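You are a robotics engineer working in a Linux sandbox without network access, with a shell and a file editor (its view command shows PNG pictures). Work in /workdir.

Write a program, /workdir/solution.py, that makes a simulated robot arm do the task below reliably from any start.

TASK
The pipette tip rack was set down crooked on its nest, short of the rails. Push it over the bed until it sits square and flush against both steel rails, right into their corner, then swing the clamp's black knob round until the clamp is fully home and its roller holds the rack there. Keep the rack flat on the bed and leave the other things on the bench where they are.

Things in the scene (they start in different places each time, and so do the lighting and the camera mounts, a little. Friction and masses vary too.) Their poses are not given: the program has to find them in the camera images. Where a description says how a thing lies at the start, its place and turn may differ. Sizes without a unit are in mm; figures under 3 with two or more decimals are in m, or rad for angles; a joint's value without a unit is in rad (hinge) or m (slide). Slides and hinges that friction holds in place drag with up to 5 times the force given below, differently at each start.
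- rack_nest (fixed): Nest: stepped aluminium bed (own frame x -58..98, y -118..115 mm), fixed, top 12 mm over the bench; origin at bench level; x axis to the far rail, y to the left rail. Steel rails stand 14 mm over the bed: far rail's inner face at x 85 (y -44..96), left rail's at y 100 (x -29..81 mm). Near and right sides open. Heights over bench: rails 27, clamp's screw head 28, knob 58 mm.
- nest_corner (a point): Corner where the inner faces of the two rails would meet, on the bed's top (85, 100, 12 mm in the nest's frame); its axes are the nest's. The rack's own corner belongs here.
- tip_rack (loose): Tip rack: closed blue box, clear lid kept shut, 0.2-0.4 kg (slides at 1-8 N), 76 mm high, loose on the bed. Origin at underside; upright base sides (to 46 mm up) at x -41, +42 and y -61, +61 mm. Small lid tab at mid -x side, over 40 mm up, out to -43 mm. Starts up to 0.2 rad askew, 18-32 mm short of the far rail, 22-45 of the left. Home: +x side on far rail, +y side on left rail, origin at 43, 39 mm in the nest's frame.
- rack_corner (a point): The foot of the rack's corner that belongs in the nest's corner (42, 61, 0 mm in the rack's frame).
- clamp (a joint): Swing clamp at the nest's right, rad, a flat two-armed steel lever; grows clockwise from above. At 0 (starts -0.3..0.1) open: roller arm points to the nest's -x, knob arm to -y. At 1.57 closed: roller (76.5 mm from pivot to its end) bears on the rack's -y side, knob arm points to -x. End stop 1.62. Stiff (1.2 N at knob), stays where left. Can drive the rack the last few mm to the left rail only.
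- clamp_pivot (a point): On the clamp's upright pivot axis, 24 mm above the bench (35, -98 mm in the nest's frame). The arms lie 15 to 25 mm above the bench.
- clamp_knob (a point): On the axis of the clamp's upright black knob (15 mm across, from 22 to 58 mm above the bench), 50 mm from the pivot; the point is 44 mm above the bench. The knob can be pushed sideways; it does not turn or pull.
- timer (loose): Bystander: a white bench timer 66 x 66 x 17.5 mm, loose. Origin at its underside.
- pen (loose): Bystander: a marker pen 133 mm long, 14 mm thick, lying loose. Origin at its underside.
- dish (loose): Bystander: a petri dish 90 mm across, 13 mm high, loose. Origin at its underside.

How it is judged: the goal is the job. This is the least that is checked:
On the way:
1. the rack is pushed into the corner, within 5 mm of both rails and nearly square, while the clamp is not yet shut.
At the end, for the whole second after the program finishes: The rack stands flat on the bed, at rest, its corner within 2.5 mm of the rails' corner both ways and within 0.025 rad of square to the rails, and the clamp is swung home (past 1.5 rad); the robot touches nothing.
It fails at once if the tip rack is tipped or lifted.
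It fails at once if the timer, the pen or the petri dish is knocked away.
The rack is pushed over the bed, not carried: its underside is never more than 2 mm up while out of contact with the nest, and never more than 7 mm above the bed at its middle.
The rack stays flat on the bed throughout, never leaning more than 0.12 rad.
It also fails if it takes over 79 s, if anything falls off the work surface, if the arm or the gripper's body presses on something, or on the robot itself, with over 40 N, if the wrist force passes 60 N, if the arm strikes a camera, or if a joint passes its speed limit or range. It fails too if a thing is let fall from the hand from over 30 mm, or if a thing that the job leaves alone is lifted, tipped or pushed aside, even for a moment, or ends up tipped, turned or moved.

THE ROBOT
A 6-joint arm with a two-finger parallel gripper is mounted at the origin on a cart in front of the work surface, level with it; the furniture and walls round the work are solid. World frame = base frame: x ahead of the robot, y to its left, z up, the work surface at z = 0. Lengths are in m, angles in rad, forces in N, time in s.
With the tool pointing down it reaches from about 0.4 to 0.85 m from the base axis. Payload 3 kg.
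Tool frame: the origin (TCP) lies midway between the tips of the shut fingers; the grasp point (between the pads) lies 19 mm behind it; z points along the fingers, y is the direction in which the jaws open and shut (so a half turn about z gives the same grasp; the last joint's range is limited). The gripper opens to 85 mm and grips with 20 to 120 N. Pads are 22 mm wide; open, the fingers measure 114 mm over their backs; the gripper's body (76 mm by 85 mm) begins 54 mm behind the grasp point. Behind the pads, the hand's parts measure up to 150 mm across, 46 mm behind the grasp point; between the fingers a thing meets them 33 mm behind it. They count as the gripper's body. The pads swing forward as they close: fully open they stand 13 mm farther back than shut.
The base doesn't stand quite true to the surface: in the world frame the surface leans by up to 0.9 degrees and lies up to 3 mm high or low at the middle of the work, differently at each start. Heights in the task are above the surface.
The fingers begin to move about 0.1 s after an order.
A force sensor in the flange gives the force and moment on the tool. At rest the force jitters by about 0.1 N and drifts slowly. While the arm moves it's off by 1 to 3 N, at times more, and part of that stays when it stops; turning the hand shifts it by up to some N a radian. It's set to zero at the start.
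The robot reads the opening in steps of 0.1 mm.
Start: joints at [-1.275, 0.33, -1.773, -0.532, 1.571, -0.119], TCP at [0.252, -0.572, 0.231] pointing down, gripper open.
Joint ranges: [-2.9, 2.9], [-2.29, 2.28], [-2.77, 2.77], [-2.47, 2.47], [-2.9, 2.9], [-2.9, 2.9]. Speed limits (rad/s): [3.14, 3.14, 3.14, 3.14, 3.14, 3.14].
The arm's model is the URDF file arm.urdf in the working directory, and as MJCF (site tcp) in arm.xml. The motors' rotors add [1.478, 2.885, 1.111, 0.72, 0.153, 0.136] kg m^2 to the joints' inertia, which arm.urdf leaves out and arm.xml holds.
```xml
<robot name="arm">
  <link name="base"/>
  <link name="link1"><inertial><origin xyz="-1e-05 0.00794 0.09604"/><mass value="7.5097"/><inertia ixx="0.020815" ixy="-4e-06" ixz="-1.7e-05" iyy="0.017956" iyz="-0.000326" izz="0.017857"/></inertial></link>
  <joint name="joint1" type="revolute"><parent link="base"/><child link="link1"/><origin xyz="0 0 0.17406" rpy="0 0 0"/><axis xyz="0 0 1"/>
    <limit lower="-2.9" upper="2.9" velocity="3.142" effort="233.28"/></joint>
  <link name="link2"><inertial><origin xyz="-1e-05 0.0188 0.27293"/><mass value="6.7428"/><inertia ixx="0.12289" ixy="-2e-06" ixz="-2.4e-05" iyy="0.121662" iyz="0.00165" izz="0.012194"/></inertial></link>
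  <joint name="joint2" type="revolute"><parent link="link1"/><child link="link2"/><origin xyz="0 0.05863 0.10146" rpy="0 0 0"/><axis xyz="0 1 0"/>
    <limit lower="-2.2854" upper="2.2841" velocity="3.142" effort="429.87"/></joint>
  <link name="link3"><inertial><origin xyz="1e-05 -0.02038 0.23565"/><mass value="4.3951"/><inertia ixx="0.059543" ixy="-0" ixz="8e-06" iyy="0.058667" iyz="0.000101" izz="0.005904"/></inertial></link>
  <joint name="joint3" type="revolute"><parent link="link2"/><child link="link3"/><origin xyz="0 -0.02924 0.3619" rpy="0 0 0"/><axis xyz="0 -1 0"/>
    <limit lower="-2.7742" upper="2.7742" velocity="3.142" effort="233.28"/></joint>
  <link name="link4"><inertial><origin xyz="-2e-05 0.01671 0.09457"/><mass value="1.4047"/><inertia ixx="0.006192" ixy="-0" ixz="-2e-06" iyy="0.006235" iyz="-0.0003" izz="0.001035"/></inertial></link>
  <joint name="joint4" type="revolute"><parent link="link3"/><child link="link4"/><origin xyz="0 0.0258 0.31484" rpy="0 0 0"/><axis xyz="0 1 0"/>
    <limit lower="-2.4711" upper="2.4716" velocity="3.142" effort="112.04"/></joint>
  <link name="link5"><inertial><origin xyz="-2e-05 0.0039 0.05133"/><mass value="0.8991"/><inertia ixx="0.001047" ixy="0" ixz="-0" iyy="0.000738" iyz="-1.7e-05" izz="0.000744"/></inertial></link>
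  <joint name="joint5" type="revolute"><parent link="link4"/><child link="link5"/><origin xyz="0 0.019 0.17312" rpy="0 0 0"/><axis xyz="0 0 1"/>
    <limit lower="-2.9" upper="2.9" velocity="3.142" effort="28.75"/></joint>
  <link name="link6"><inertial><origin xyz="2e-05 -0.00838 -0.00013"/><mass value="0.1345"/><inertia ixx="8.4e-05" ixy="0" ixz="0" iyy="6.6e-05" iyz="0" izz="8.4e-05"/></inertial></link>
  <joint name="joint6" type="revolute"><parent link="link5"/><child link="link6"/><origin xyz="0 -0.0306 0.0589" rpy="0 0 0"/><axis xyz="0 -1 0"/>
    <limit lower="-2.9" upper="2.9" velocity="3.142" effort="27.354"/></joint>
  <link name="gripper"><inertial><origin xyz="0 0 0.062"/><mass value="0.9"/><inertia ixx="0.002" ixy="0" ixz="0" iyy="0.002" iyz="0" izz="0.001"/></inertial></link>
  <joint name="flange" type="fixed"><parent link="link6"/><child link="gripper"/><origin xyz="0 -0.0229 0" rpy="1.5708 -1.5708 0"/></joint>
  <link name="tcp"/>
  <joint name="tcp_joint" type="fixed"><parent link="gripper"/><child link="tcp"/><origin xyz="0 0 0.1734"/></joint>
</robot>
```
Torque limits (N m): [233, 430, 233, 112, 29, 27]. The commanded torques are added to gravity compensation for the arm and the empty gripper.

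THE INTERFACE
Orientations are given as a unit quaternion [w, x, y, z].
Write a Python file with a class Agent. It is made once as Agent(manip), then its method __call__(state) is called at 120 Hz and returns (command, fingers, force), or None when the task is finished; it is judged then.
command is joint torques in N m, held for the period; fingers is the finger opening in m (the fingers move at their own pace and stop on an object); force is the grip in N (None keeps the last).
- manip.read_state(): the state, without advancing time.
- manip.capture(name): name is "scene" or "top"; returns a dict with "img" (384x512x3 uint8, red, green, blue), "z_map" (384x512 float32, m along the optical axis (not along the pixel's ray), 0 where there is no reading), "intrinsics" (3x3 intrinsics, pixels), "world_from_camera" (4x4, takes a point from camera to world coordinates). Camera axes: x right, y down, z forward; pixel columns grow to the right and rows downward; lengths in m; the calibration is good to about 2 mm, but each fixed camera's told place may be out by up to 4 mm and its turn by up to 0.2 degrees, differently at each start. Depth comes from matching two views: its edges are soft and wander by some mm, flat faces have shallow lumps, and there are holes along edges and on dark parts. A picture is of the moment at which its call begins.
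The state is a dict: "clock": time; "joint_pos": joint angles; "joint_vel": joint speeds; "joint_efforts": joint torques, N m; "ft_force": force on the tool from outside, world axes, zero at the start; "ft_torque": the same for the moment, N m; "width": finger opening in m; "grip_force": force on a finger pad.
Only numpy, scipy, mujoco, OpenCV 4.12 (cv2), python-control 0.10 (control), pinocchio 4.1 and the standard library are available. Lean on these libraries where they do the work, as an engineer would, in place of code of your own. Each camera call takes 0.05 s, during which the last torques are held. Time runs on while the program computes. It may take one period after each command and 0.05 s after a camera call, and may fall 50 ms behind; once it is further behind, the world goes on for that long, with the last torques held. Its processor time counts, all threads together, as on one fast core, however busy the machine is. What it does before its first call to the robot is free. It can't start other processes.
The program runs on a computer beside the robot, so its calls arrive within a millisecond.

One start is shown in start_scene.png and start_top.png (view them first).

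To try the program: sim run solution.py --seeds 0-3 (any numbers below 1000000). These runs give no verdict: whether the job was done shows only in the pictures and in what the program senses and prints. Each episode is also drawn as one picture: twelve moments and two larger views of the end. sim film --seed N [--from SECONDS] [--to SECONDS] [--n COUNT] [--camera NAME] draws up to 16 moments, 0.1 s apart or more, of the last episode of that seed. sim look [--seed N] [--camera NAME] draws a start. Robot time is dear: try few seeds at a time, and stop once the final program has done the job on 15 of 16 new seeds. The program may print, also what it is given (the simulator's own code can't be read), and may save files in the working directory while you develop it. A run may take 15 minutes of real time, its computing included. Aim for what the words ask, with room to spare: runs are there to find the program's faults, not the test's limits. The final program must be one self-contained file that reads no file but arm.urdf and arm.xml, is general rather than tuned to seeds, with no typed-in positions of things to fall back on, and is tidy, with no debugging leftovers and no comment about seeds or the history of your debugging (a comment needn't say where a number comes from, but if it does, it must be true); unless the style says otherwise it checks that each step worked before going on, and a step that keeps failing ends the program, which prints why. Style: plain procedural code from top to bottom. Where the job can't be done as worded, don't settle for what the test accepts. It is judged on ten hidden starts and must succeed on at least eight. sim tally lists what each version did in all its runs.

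View /workdir/start_scene.png

View /workdir/start_top.png

```bash
cd /workdir; ls -la; cat arm.xml; sim --help; nproc
```

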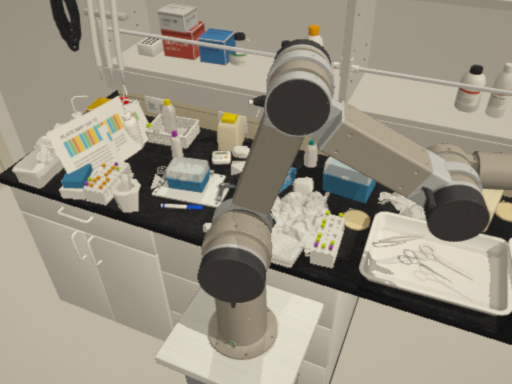

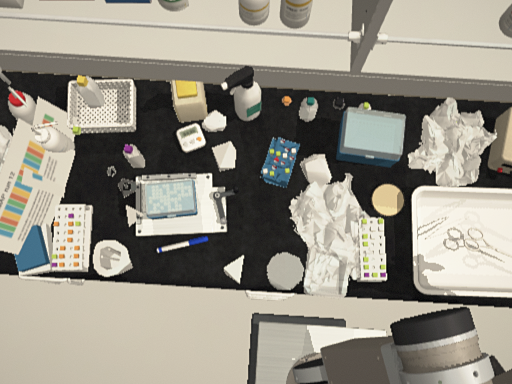

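```text
total 564
drwxr-xr-x  3 agent agent   4096 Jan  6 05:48 .
drwxr-xr-x 23 root  root    4096 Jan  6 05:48 ..
-rw-r--r--  1 agent agent   3056 Jan  1  1970 arm.urdf
-rw-r--r--  1 agent agent   2090 Jan  1  1970 arm.xml
drwxr-xr-x  2 agent agent   4096 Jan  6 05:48 pics
-rw-r--r--  1 agent agent 256716 Jan  1  1970 start_scene.png
-rw-r--r--  1 agent agent 296026 Jan  1  1970 start_top.png
<mujoco model="arm">
  <compiler angle="radian" eulerseq="XYZ"/>
  <worldbody>
    <body name="link1" pos="0 0 0.17406" euler="0 0 0">
      <joint name="joint1" axis="0 0 1" range="-2.9 2.9" armature="1.48"/>
      <inertial pos="-1e-05 0.00794 0.09604" mass="7.5097" fullinertia="0.020815 0.017956 0.017857 -4e-06 -1.7e-05 -0.000326"/>
      <body name="link2" pos="0 0.05863 0.10146" euler="0 0 0">
        <joint name="joint2" axis="0 1 0" range="-2.2854 2.2841" armature="2.89"/>
        <inertial pos="-1e-05 0.0188 0.27293" mass="6.7428" fullinertia="0.12289 0.121662 0.012194 -2e-06 -2.4e-05 0.00165"/>
        <body name="link3" pos="0 -0.02924 0.3619" euler="0 0 0">
          <joint name="joint3" axis="0 -1 0" range="-2.7742 2.7742" armature="1.11"/>
          <inertial pos="1e-05 -0.02038 0.23565" mass="4.3951" fullinertia="0.059543 0.058667 0.005904 -0 8e-06 0.000101"/>
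          <body name="link4" pos="0 0.0258 0.31484" euler="0 0 0">
            <joint name="joint4" axis="0 1 0" range="-2.4711 2.4716" armature="0.72"/>
            <inertial pos="-2e-05 0.01671 0.09457" mass="1.4047" fullinertia="0.006192 0.006235 0.001035 -0 -2e-06 -0.0003"/>
            <body name="link5" pos="0 0.019 0.17312" euler="0 0 0">
              <joint name="joint5" axis="0 0 1" range="-2.9 2.9" armature="0.153"/>
              <inertial pos="-2e-05 0.0039 0.05133" mass="0.8991" fullinertia="0.001047 0.000738 0.000744 0 -0 -1.7e-05"/>
              <body name="link6" pos="0 -0.0306 0.0589" euler="0 0 0">
                <joint name="joint6" axis="0 -1 0" range="-2.9 2.9" armature="0.136"/>
                <inertial pos="2e-05 -0.00838 -0.00013" mass="0.1345" fullinertia="8.4e-05 6.6e-05 8.4e-05 0 0 0"/>
                <body name="gripper" pos="0 -0.0229 0" euler="1.5708 -1.5708 0">
                  <inertial pos="0 0 0.062" mass="0.9" diaginertia="0.002 0.002 0.001"/>
                  <site name="tcp" pos="0 0 0.1734"/>
                </body>
              </body>
            </body>
          </body>
        </body>
      </body>
    </body>
  </worldbody>
</mujoco>usage: sim [-h] {run,look,film,tally} ...

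positional arguments:
  {run,look,film,tally}

options:
  -h, --help            show this help message and exit
4
```

```bash
cd /workdir; sim run -h; sim look -h; sim film -h; for s in 1 2 3 4; do sim look --seed $s --camera top; done; ls pics; python -c "import matplotlib; print(1)"
```

```text
usage: sim run [-h] [--seeds SEEDS] [--film] program

positional arguments:
  program

options:
  -h, --help     show this help message and exit
  --seeds SEEDS
  --film
usage: sim look [-h] [--seed SEED] [--camera CAMERA]

options:
  -h, --help       show this help message and exit
  --seed SEED
  --camera CAMERA
usage: sim film [-h] [--seed SEED] [--from START] [--to STOP] [--n N]
                [--camera CAMERA]

options:
  -h, --help       show this help message and exit
  --seed SEED
  --from START
  --to STOP
  --n N
  --camera CAMERA
picture: /workdir/pics/look_1.png
picture: /workdir/pics/look_2.png
picture: /workdir/pics/look_3.png
picture: /workdir/pics/look_4.png
look_1.png
look_2.png
look_3.png
look_4.png
1
```

```bash
cd /workdir; mkdir -p data; cat > grab.py <<'E'
import numpy as np, time, pickle
class Agent:
    def __init__(s, manip):
        s.m=manip
    def __call__(s, st):
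        d={'st':st}
        for n in ('top','scene'):
            d[n]=[s.m.capture(n) for i in range(3)]
        f='data/g_%d.pkl'%int(time.time()*1000)
        pickle.dump(d,open(f,'wb')); print(f); print(st)
        return None
E
sim run grab.py --seeds 0-7; ls data; python -c "
import cv2,numpy as np
im=[cv2.imread(f'pics/look_{i}.png') for i in (1,2,3,4)];print(im[0].shape)
cv2.imwrite('pics/m.png',np.vstack([np.hstack(im[:2]),np.hstack(im[2:])]))"
```

View /workdir/pics/m.png

```text
seed 0: ran (1.6 s)
  peaks (forces smoothed over 0.04 s; joint_speed as a share of its limit): {'wrist_N': 0.04, 'joint_speed': 0.0}
  printed:
    data/g_1799214551440.pkl
    {'clock': 0.0, 'joint_pos': array([-1.27494641,  0.33038038, -1.77326845, -0.53166895,  1.57080015,
           -0.11901994]), 'joint_vel': array([ 1.44327947e-03, -8.35337847e-04, -2.91663845e-03, -1.20995108e-03,
           -2.40194252e-03, -9.48473201e-05]), 'joint_efforts': array([-1.13773006e-01, -3.71989595e+01,  2.31034051e+01, -5.67839144e+00,
           -8.02550252e-03,  1.31512868e-02]), 'ft_force': array([0., 0., 0.]), 'ft_torque': array([-3.63879715e-05, -5.11990384e-04,  3.09708308e-04]), 'grip_force': 0.0, 'width': 0.085344}
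seed 1: ran (1.6 s)
  peaks (forces smoothed over 0.04 s; joint_speed as a share of its limit): {'wrist_N': 0.03, 'joint_speed': 0.0}
  printed:
    data/g_1799214550127.pkl
    {'clock': 0.0, 'joint_pos': array([-1.27518743,  0.33038943, -1.77328089, -0.53167831,  1.57080024,
           -0.1189955 ]), 'joint_vel': array([-0.00054179,  0.00056545, -0.00249268, -0.0001347 ,  0.0031213 ,
            0.00241043]), 'joint_efforts': array([ 4.82705066e-01, -3.73993926e+01,  2.30605506e+01, -5.66819181e+00,
            4.19597427e-02,  3.06276651e-02]), 'ft_force': array([0., 0., 0.]), 'ft_torque': array([0.00593426, 0.00395594, 0.00223609]), 'grip_force': 0.0, 'width': 0.085344}
seed 2: ran (1.6 s)
  peaks (forces smoothed over 0.04 s; joint_speed as a share of its limit): {'wrist_N': 0.03, 'joint_speed': 0.0}
  printed:
    data/g_1799214550372.pkl
    {'clock': 0.0, 'joint_pos': array([-1.27486674,  0.330389  , -1.77327556, -0.53166986,  1.57079333,
           -0.1189878 ]), 'joint_vel': array([-0.0008998 , -0.0012279 ,  0.00178715,  0.00102305,  0.00173102,
           -0.00220591]), 'joint_efforts': array([-2.51752821e-01, -3.72357583e+01,  2.31140645e+01, -5.67989111e+00,
           -8.26551636e-03, -2.35850520e-02]), 'ft_force': array([0., 0., 0.]), 'ft_torque': array([-9.10976189e-05,  8.62118283e-04,  6.50117752e-04]), 'grip_force': 0.0, 'width': 0.085344}
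seed 3: ran (1.6 s)
  peaks (forces smoothed over 0.04 s; joint_speed as a share of its limit): {'wrist_N': 0.03, 'joint_speed': 0.0}
  printed:
    data/g_1799214549576.pkl
    {'clock': 0.0, 'joint_pos': array([-1.27478882,  0.33038824, -1.773283  , -0.53167144,  1.57081815,
           -0.11900027]), 'joint_vel': array([-0.0013727 ,  0.00149357,  0.000274  ,  0.00159619, -0.00057574,
           -0.00153181]), 'joint_efforts': array([-5.77424853e-01, -3.75686644e+01,  2.29991800e+01, -5.63379032e+00,
           -2.30032552e-03, -4.70058992e-03]), 'ft_force': array([0., 0., 0.]), 'ft_torque': array([-0.00467171,  0.00073172,  0.00356136]), 'grip_force': 0.0, 'width': 0.085344}
seed 4: ran (1.6 s)
  peaks (forces smoothed over 0.04 s; joint_speed as a share of its limit): {'wrist_N': 0.04, 'joint_speed': 0.0}
  printed:
    data/g_1799214558456.pkl
    {'clock': 0.0, 'joint_pos': array([-1.27516392,  0.33038981, -1.77327686, -0.53166382,  1.57080266,
           -0.11900072]), 'joint_vel': array([-0.00030636,  0.00073832, -0.00085477, -0.00129564, -0.00133383,
            0.00058773]), 'joint_efforts': array([ 3.82295522e-01, -3.75392657e+01,  2.30046566e+01, -5.65815300e+00,
           -2.35188728e-02, -1.79142813e-02]), 'ft_force': array([0., 0., 0.]), 'ft_torque': array([ 0.00082873, -0.00154999,  0.0072532 ]), 'grip_force': 0.0, 'width': 0.085344}
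seed 5: ran (1.6 s)
  peaks (forces smoothed over 0.04 s; joint_speed as a share of its limit): {'wrist_N': 0.03, 'joint_speed': 0.0}
  printed:
    data/g_1799214560579.pkl
    {'clock': 0.0, 'joint_pos': array([-1.27489399,  0.33037901, -1.77328129, -0.53168479,  1.57080679,
           -0.11901261]), 'joint_vel': array([ 0.00078815,  0.00308945, -0.00143982, -0.00257628,  0.00087645,
           -0.00014012]), 'joint_efforts': array([-2.02795517e-01, -3.72226235e+01,  2.31092883e+01, -5.65478279e+00,
           -4.44872213e-02,  1.53070464e-02]), 'ft_force': array([0., 0., 0.]), 'ft_torque': array([-0.00698042, -0.00245509, -0.00059553]), 'grip_force': 0.0, 'width': 0.085344}
seed 6: ran (1.6 s)
  peaks (forces smoothed over 0.04 s; joint_speed as a share of its limit): {'wrist_N': 0.04, 'joint_speed': 0.0}
  printed:
    data/g_1799214561514.pkl
    {'clock': 0.0, 'joint_pos': array([-1.27516798,  0.33037786, -1.77328054, -0.53167509,  1.57078736,
           -0.1189895 ]), 'joint_vel': array([-0.00154385,  0.00253446,  0.00017148, -0.00152151, -0.0009286 ,
            0.00080295]), 'joint_efforts': array([ 3.33675256e-01, -3.73726195e+01,  2.30720463e+01, -5.63269177e+00,
            3.75313039e-02,  1.47115527e-02]), 'ft_force': array([0., 0., 0.]), 'ft_torque': array([ 0.00086338, -0.00467141,  0.00322111]), 'grip_force': 0.0, 'width': 0.085344}
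seed 7: ran (1.6 s)
  peaks (forces smoothed over 0.04 s; joint_speed as a share of its limit): {'wrist_N': 0.04, 'joint_speed': 0.0}
  printed:
    data/g_1799214562428.pkl
    {'clock': 0.0, 'joint_pos': array([-1.27482526,  0.33038949, -1.77328317, -0.53168879,  1.57080656,
           -0.11900955]), 'joint_vel': array([-0.00113729,  0.00016743,  0.00011304,  0.00024571,  0.00237208,
           -0.00175501]), 'joint_efforts': array([ -0.4400453 , -37.21397351,  23.08881205,  -5.60505886,
            -0.03795213,  -0.04568373]), 'ft_force': array([0., 0., 0.]), 'ft_torque': array([ 0.0055049 , -0.00191878, -0.0050827 ]), 'grip_force': 0.0, 'width': 0.085344}
8 run
g_1799214549576.pkl
g_1799214550127.pkl
g_1799214550372.pkl
g_1799214551440.pkl
g_1799214558456.pkl
g_1799214560579.pkl
g_1799214561514.pkl
g_1799214562428.pkl
(384, 512, 3)
```

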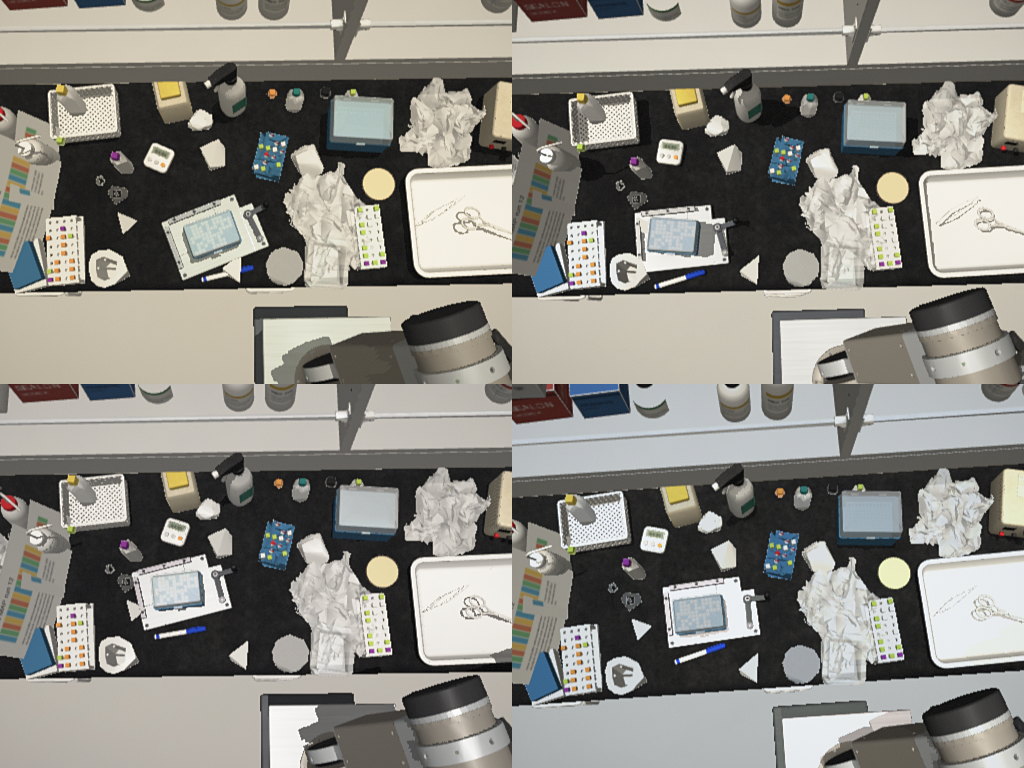

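```bash
cd /workdir; i=0; for p in 1440:0 0127:1 0372:2 9576:3 8456:4 0579:5 1514:6 2428:7; do mv data/g_*${p%:*}.pkl data/s${p#*:}.pkl; done
cat > v.py <<'E'
import pickle,numpy as np,cv2,matplotlib; matplotlib.use('Agg'); import matplotlib.pyplot as plt
np.set_printoptions(precision=4,suppress=True)
def cloud(c):
    K=c['intrinsics'];T=c['world_from_camera'];z=c['z_map']
    v,u=np.mgrid[:384,:512]
    P=np.stack([(u-K[0,2])/K[0,0]*z,(v-K[1,2])/K[1,1]*z,z],-1)@T[:3,:3].T+T[:3,3]
    P[z==0]=np.nan
    return P
if __name__=='__main__':
  d=pickle.load(open('data/s0.pkl','rb'))
  for n in('top','scene'): print(d[n][0]['intrinsics'],d[n][0]['world_from_camera']); print(np.nanstd(cloud(d[n][0])[...,2]-cloud(d[n][1])[...,2]),np.nanmedian(abs(cloud(d[n][0])[...,2]-cloud(d[n][1])[...,2])), np.std(d[n][0]['img']*1.-d[n][1]['img']))
  f,a=plt.subplots(3,2,figsize=(18,18))
  for k,s in enumerate((0,1,4)):
    d=pickle.load(open(f'data/s{s}.pkl','rb'));c=d['top'][0];P=cloud(c)
    a[k,0].imshow(c['img'],interpolation='lanczos');im=a[k,1].imshow(P[...,2],vmin=-.01,vmax=.1,cmap='turbo')
    for x in a[k]: x.set_xlim(110,290);x.set_ylim(290,150)
    print(P[220,190])
  plt.tight_layout();plt.savefig('pics/m.png',dpi=90)
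  f,a=plt.subplots(2,1,figsize=(14,18))
  for k,n in enumerate(('top','scene')):
    P=cloud(d[n][0]).reshape(-1,3);P=P[np.argsort(P[:,2])];im=a[k].scatter(-P[:,1],P[:,0],c=P[:,2],s=3,vmin=0,vmax=.5,cmap='turbo');a[k].set_xlim(-.9,.8);a[k].set_ylim(0,1.2);a[k].grid();plt.colorbar(im)
  plt.tight_layout();plt.savefig('pics/m2.png',dpi=80)
E
python v.py
```

View /workdir/pics/m.png

View /workdir/pics/m2.png

```text
[[528.883    0.     254.4887]
 [  0.     528.883  202.0504]
 [  0.       0.       1.    ]] [[-0.0031 -0.9792  0.2031  0.1952]
 [-1.      0.0045  0.0064  0.1888]
 [-0.0071 -0.203  -0.9791  1.3477]
 [ 0.      0.      0.      1.    ]]
0.0072581725354659505 0.0034390110175979705 1.4542002233788542
[[477.848    0.     255.7688]
 [  0.     477.848  186.656 ]
 [  0.       0.       1.    ]] [[ 0.4198 -0.578   0.6998 -0.6105]
 [-0.907  -0.2394  0.3464 -0.3511]
 [-0.0327 -0.7801 -0.6247  0.9912]
 [ 0.      0.      0.      1.    ]]
0.005818976980098738 0.002651025803809548 0.9945742325047563
[0.4262 0.363  0.0108]
[0.3941 0.3407 0.0267]
[0.4294 0.3333 0.0889]
```

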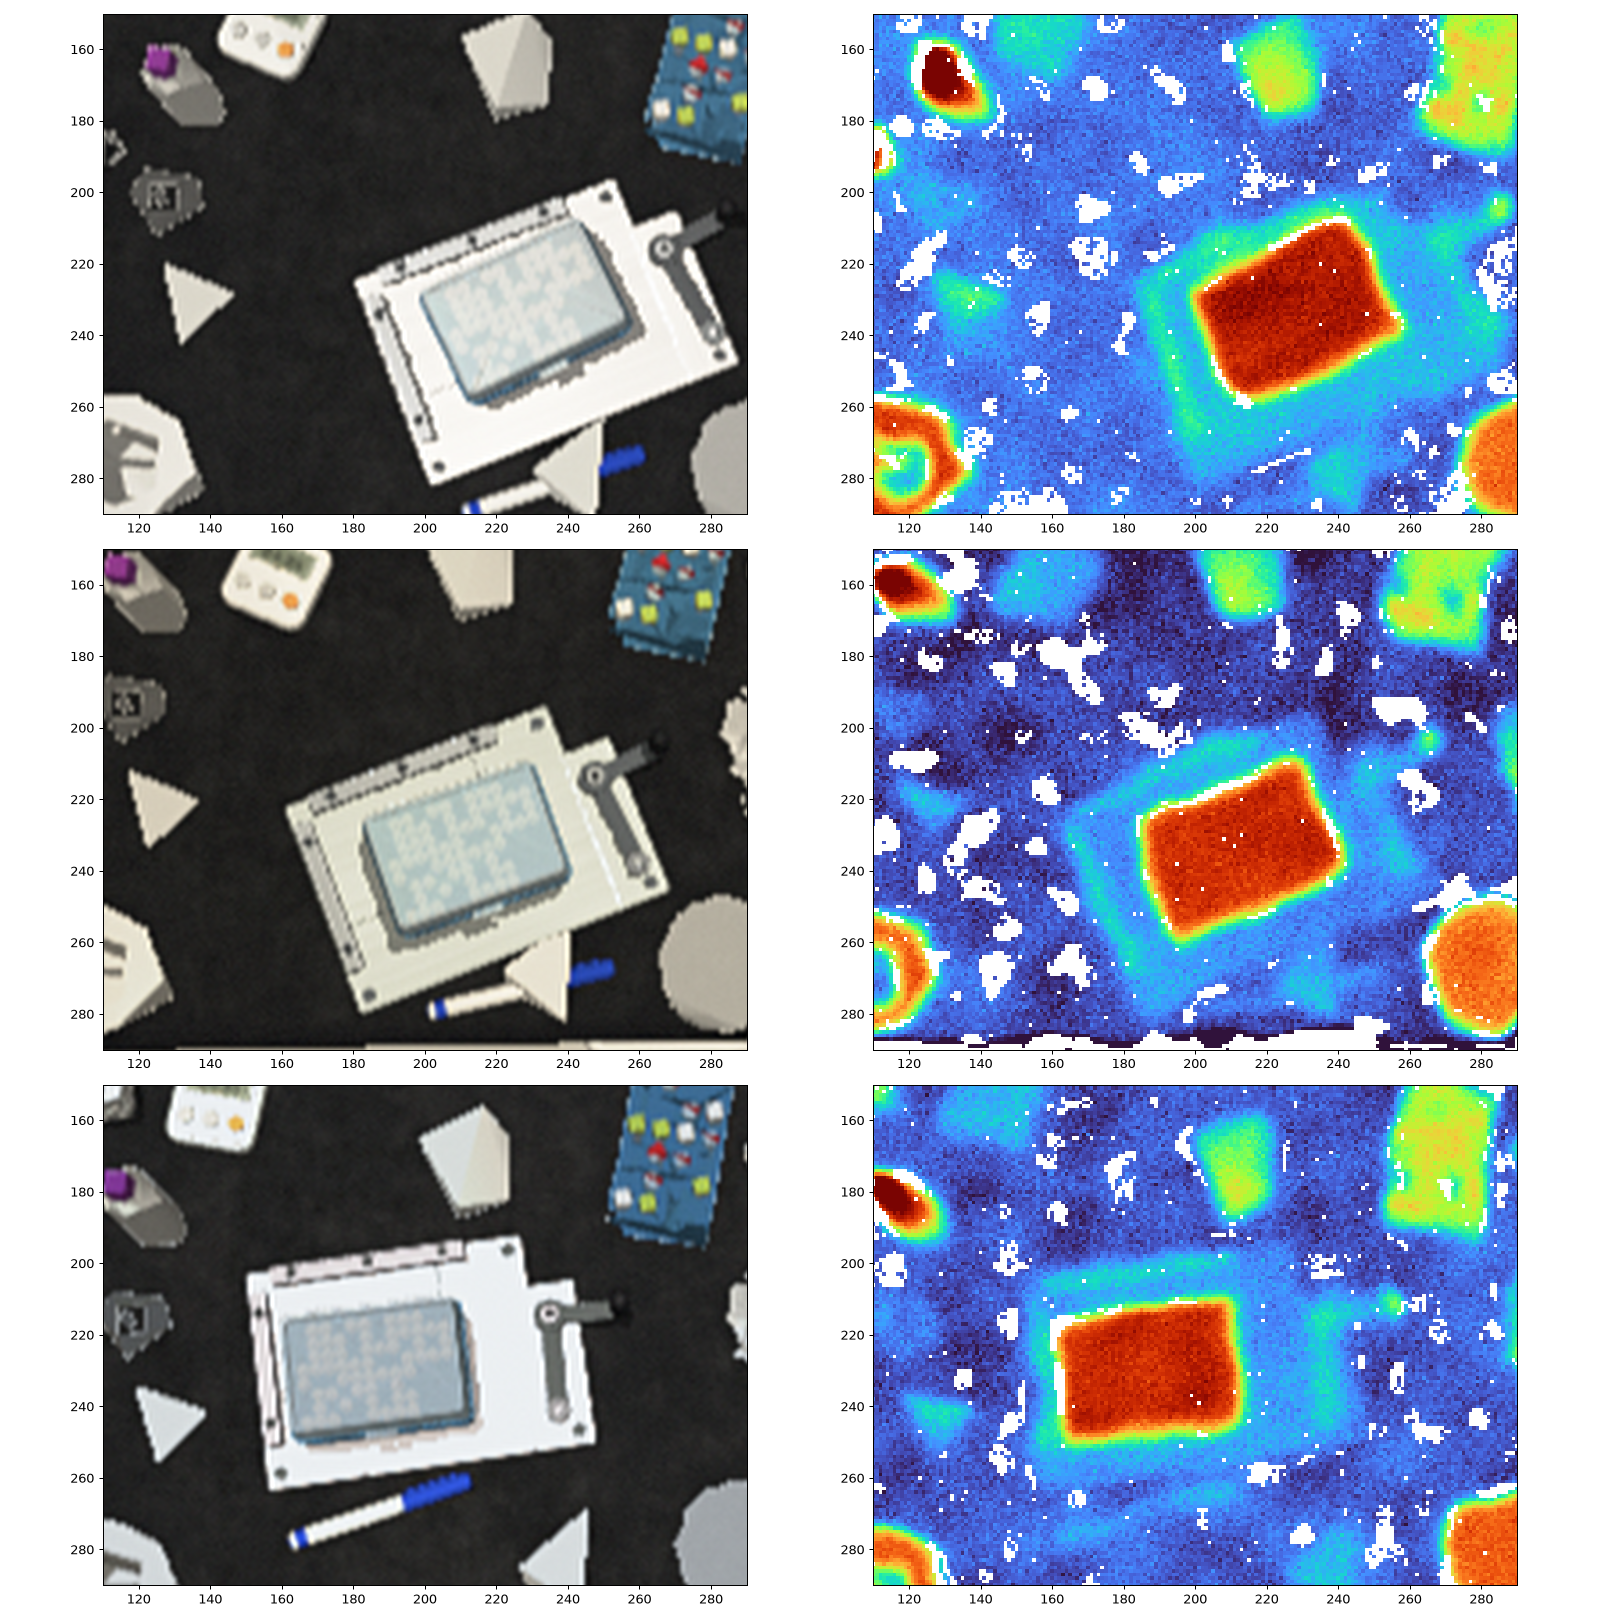

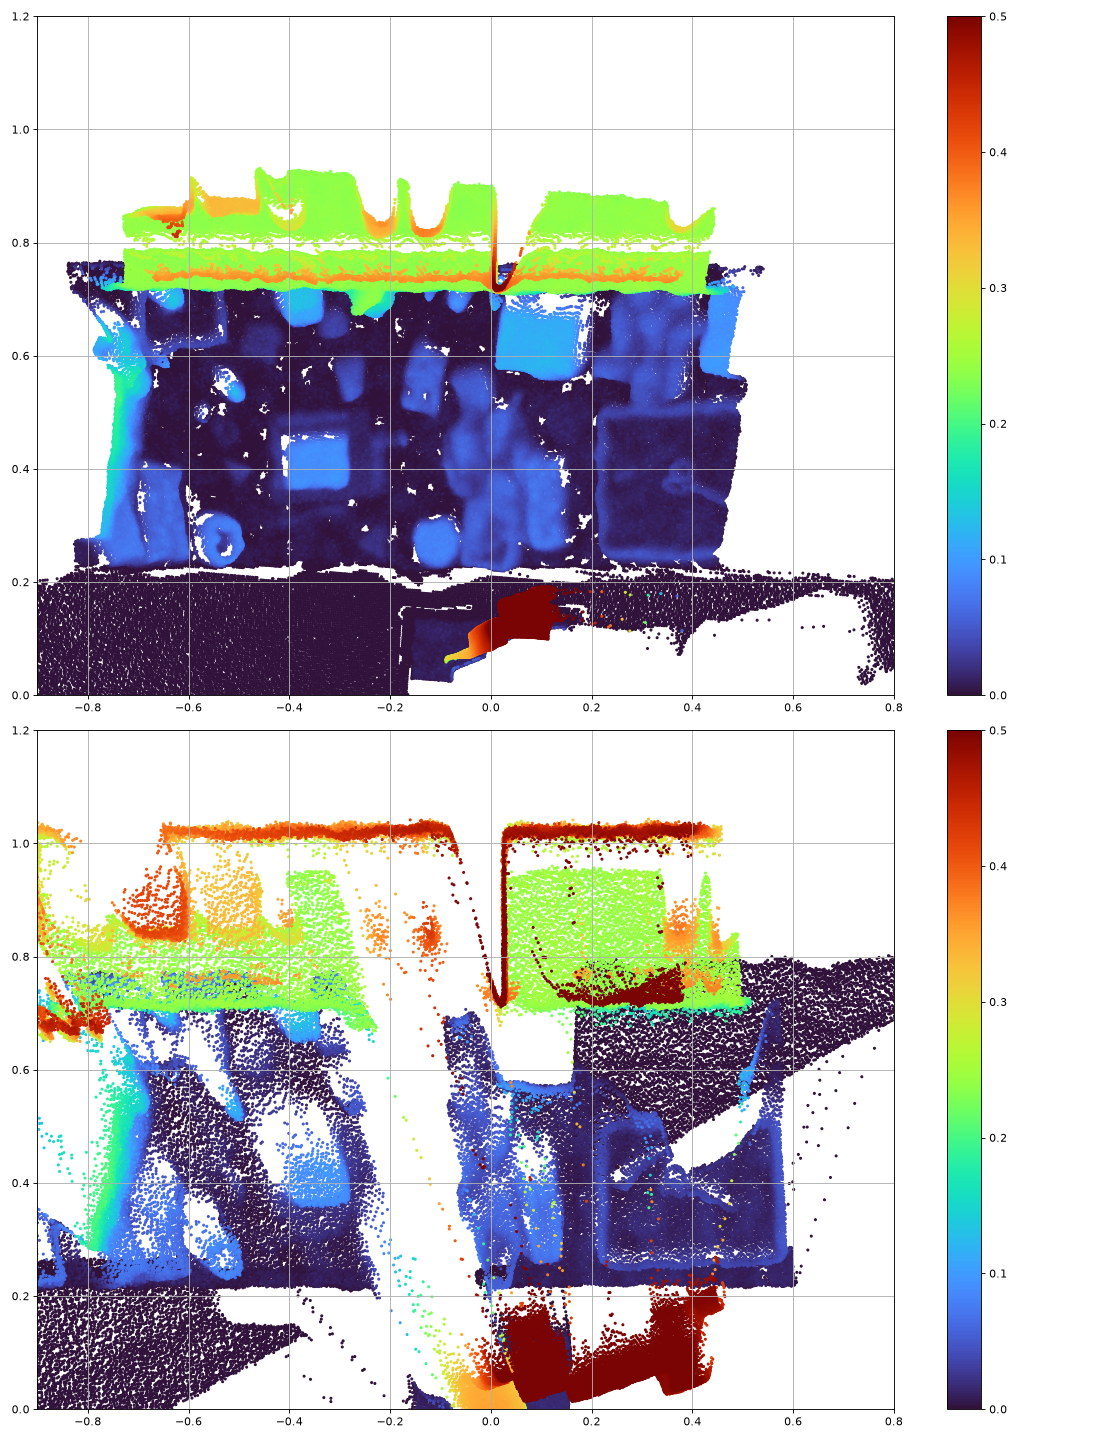

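```bash
cd /workdir; cat > per.py <<'E'
import numpy as np, cv2
from scipy import ndimage, optimize

BED_TOP = 0.012
RACK_TOP = 0.088
RACK_HALF = np.array([0.0415, 0.061])
PIVOT = np.array([0.035, -0.098])
# Stretches of the bed's outline that no rail or lever hides: start, end, outward normal.
BED_EDGES = [((-0.058, -0.112), (-0.058, 0.110), (-1, 0)),
             ((-0.053, 0.115), (0.093, 0.115), (0, 1)),
             ((0.098, -0.075), (0.098, 0.110), (1, 0)),
             ((-0.053, -0.118), (0.020, -0.118), (0, -1))]

def rot2(a):
    return np.array([[np.cos(a), -np.sin(a)], [np.sin(a), np.cos(a)]])

def to_world(pose, xy):
    return np.asarray(xy) @ rot2(pose[2]).T + pose[:2]

def to_local(pose, xy):
    return (np.asarray(xy) - pose[:2]) @ rot2(pose[2])

def make_view(shots):
    K, T = shots[0]["intrinsics"], shots[0]["world_from_camera"]
    depths = np.array([s["z_map"] for s in shots])
    count = (depths > 0).sum(0)
    z = np.where(count > 0, depths.sum(0) / np.maximum(count, 1), np.nan)
    v, u = np.indices(z.shape)
    cloud = np.stack([(u - K[0, 2]) / K[0, 0] * z, (v - K[1, 2]) / K[1, 1] * z, z], -1) @ T[:3, :3].T + T[:3, 3]
    img = np.mean([s["img"] for s in shots], axis=0, dtype=np.float32)
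    return {"K": K, "T": T, "cloud": cloud, "img": img, "grey": img.mean(2)}

def fit_bench(view):
    pts = view["cloud"][view["grey"] < 60][::7]
    pts = pts[np.abs(pts[:, 2]) < 0.03]
    A = np.c_[pts[:, :2], np.ones(len(pts))]
    keep = np.ones(len(pts), bool)
    for band in (0.012, 0.008, 0.005, 0.005):
        plane = np.linalg.lstsq(A[keep], pts[keep, 2], rcond=None)[0]
        keep = np.abs(A @ plane - pts[:, 2]) < band
    return plane

def sample(view, layer, plane, xy, height):
    z = xy @ plane[:2] + plane[2] + height
    cam = (np.concatenate([xy, z[..., None]], -1) - view["T"][:3, 3]) @ view["T"][:3, :3]
    uv = cam @ view["K"].T
    return ndimage.map_coordinates(layer, [uv[..., 1] / uv[..., 2], uv[..., 0] / uv[..., 2]], order=1, mode="nearest")

def grid(xs, ys):
    return np.stack(np.meshgrid(xs, ys, indexing="ij"), -1)

def rack_candidates(view, plane):
    cloud = view["cloud"]
    height = cloud[..., 2] - cloud[..., :2] @ plane[:2] - plane[2]
    mask = np.abs(height - RACK_TOP) < 0.018
    labels, n = ndimage.label(ndimage.binary_opening(ndimage.binary_closing(mask), iterations=2))
    found = []
    for k in np.flatnonzero(np.bincount(labels.ravel())[1:] > 400) + 1:
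        pts = cloud[(labels == k) & mask][:, :2]
        centre, size, degrees = cv2.minAreaRect(pts.astype(np.float32))
        yaw = np.radians(degrees) + (np.pi / 2 if size[0] > size[1] else 0)
        if np.abs(np.sort(size) - 2 * RACK_HALF).max() < 0.018:
            found.append(np.array([*centre, (yaw + np.pi / 2) % np.pi - np.pi / 2]))
    return found

def edge_points(edges, step=0.004):
    pts, normals = [], []
    for a, b, n in edges:
        count = int(np.linalg.norm(np.subtract(b, a)) / step)
        pts.append(np.linspace(a, b, count))
        normals.append(np.tile(n, (count, 1)))
    return np.vstack(pts), np.vstack(normals)

def find_nest(view, plane, rack):
    pts, normals = edge_points(BED_EDGES)
    bright = np.clip((view["grey"] - 50) / 70, 0, 1)
    def contrast(pose, gap):
        inner = sample(view, bright, plane, to_world(pose, pts - gap * normals), BED_TOP)
        outer = sample(view, bright, plane, to_world(pose, pts + gap * normals), BED_TOP)
        return np.mean(inner - outer)
    guesses = []
    for yaw in rack[2] + np.arange(-0.28, 0.29, 0.04):
        for offset in grid(np.arange(-0.005, 0.05, 0.008), np.arange(-0.025, 0.045, 0.008)).reshape(-1, 2):
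            guesses.append(np.array([*(rack[:2] - rot2(yaw) @ offset), yaw]))
    pose = max(guesses, key=lambda p: contrast(p, 0.007))
    for gap in (0.005, 0.002):
        pose = polish(lambda p: contrast(p, gap), pose)
    return pose, contrast(pose, 0.004)

def polish(score, pose):
    simplex = pose + np.vstack([np.zeros(3), np.diag([0.003, 0.003, 0.03])])
    return optimize.minimize(lambda p: -score(p), pose, method="Nelder-Mead",
                             options={"initial_simplex": simplex, "xatol": 1e-4, "fatol": 1e-3}).x
E
cat > t1.py <<'E'
from per import *
import pickle,time,matplotlib; matplotlib.use('Agg'); import matplotlib.pyplot as plt
np.set_printoptions(precision=4,suppress=True)
f,a=plt.subplots(3,3,figsize=(20,16));a=a.ravel();acc=[];racc=[]
f2,b=plt.subplots(3,3,figsize=(20,16));b=b.ravel()
for s in range(8):
    d=pickle.load(open(f'data/s{s}.pkl','rb'));t=time.time()
    v=make_view(d['top']);pl=fit_bench(v);c=rack_candidates(v,pl)
    n,sc=find_nest(v,pl,c[0])
    print(s,pl,pl@[*n[:2],1],len(c),n,sc,to_local(n,c[0][:2]),c[0][2]-n[2],time.time()-t)
    g=grid(np.arange(.13,-.11,-.0005),np.arange(.14,-.19,-.0005))
    im=np.stack([sample(v,v['img'][...,k],pl,to_world(n,g),.012) for k in range(3)],-1);acc.append(im)
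    a[s].imshow(im/255,extent=[140,-190,-110,130])
    g=grid(np.arange(.06,-.06,-.0005),np.arange(.08,-.08,-.0005))
    im=np.stack([sample(v,v['img'][...,k],pl,to_world(c[0],g),.088) for k in range(3)],-1);racc.append(im)
    b[s].imshow(im/255,extent=[80,-80,-60,60]);b[s].plot([61,61,-61,-61,61],[41.5,-41.5,-41.5,41.5,41.5],'r',lw=.7)
a[8].imshow(np.mean(acc,0)/255,extent=[140,-190,-110,130]);a[8].plot([115,115,-118,-118,115],[98,-58,-58,98,98],'r',lw=.7);a[8].plot(-98,35,'r+');a[8].plot([100,100,-44],[-29,85,85],'g',lw=.7)
b[8].imshow(np.mean(racc,0)/255,extent=[80,-80,-60,60])
f.tight_layout();f.savefig('pics/m.png',dpi=90);f2.tight_layout();f2.savefig('pics/m2.png',dpi=70)
E
python t1.py
```

View /workdir/pics/m.png

View /workdir/pics/m2.png

```text
0 [0.0005 0.0072 0.0025] 0.004419311591869671 1 [0.3636 0.2443 0.3758] 0.872659 [0.0238 0.0092] 0.08823088349478392 0.17384791374206543
1 [-0.0123  0.0011  0.0028] -0.0010813333032885382 1 [0.3408 0.2746 0.3595] 0.89167905 [0.0148 0.0021] 0.013494814407675637 0.2879059314727783
2 [ 0.0062  0.0106 -0.007 ] -0.000494786939743831 1 [0.3477 0.4097 0.0818] 0.7482333 [0.02   0.0109] -0.1767806828251778 0.16881871223449707
3 [ 0.0148  0.002  -0.0141] -0.007097274392552853 1 [0.4257 0.3754 0.2461] 0.6932328 [0.0131 0.0043] -0.11492591800473223 0.171905517578125
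4 [-0.0082 -0.0027  0.0061] 0.0019418799104802256 1 [0.4038 0.321  0.0731] 0.8631127 [0.0085 0.0226] 0.0031420790943506305 0.18954753875732422
5 [ 0.0001  0.0131 -0.001 ] 0.003991068818314669 1 [0.3518 0.3825 0.119 ] 0.8007408 [0.0258 0.0202] 0.07965862231666959 0.21018481254577637
6 [-0.0066  0.0003  0.0057] 0.0031114153402653547 1 [0.4084 0.3794 0.1961] 0.65710014 [0.0124 0.0095] 0.1640948510595258 0.23981738090515137
7 [ 0.0114  0.0121 -0.0098] -0.0009450400093072246 1 [0.4069 0.3484 0.1079] 0.8602431 [0.0113 0.0134] 0.1922084782624527 0.24379563331604004
```

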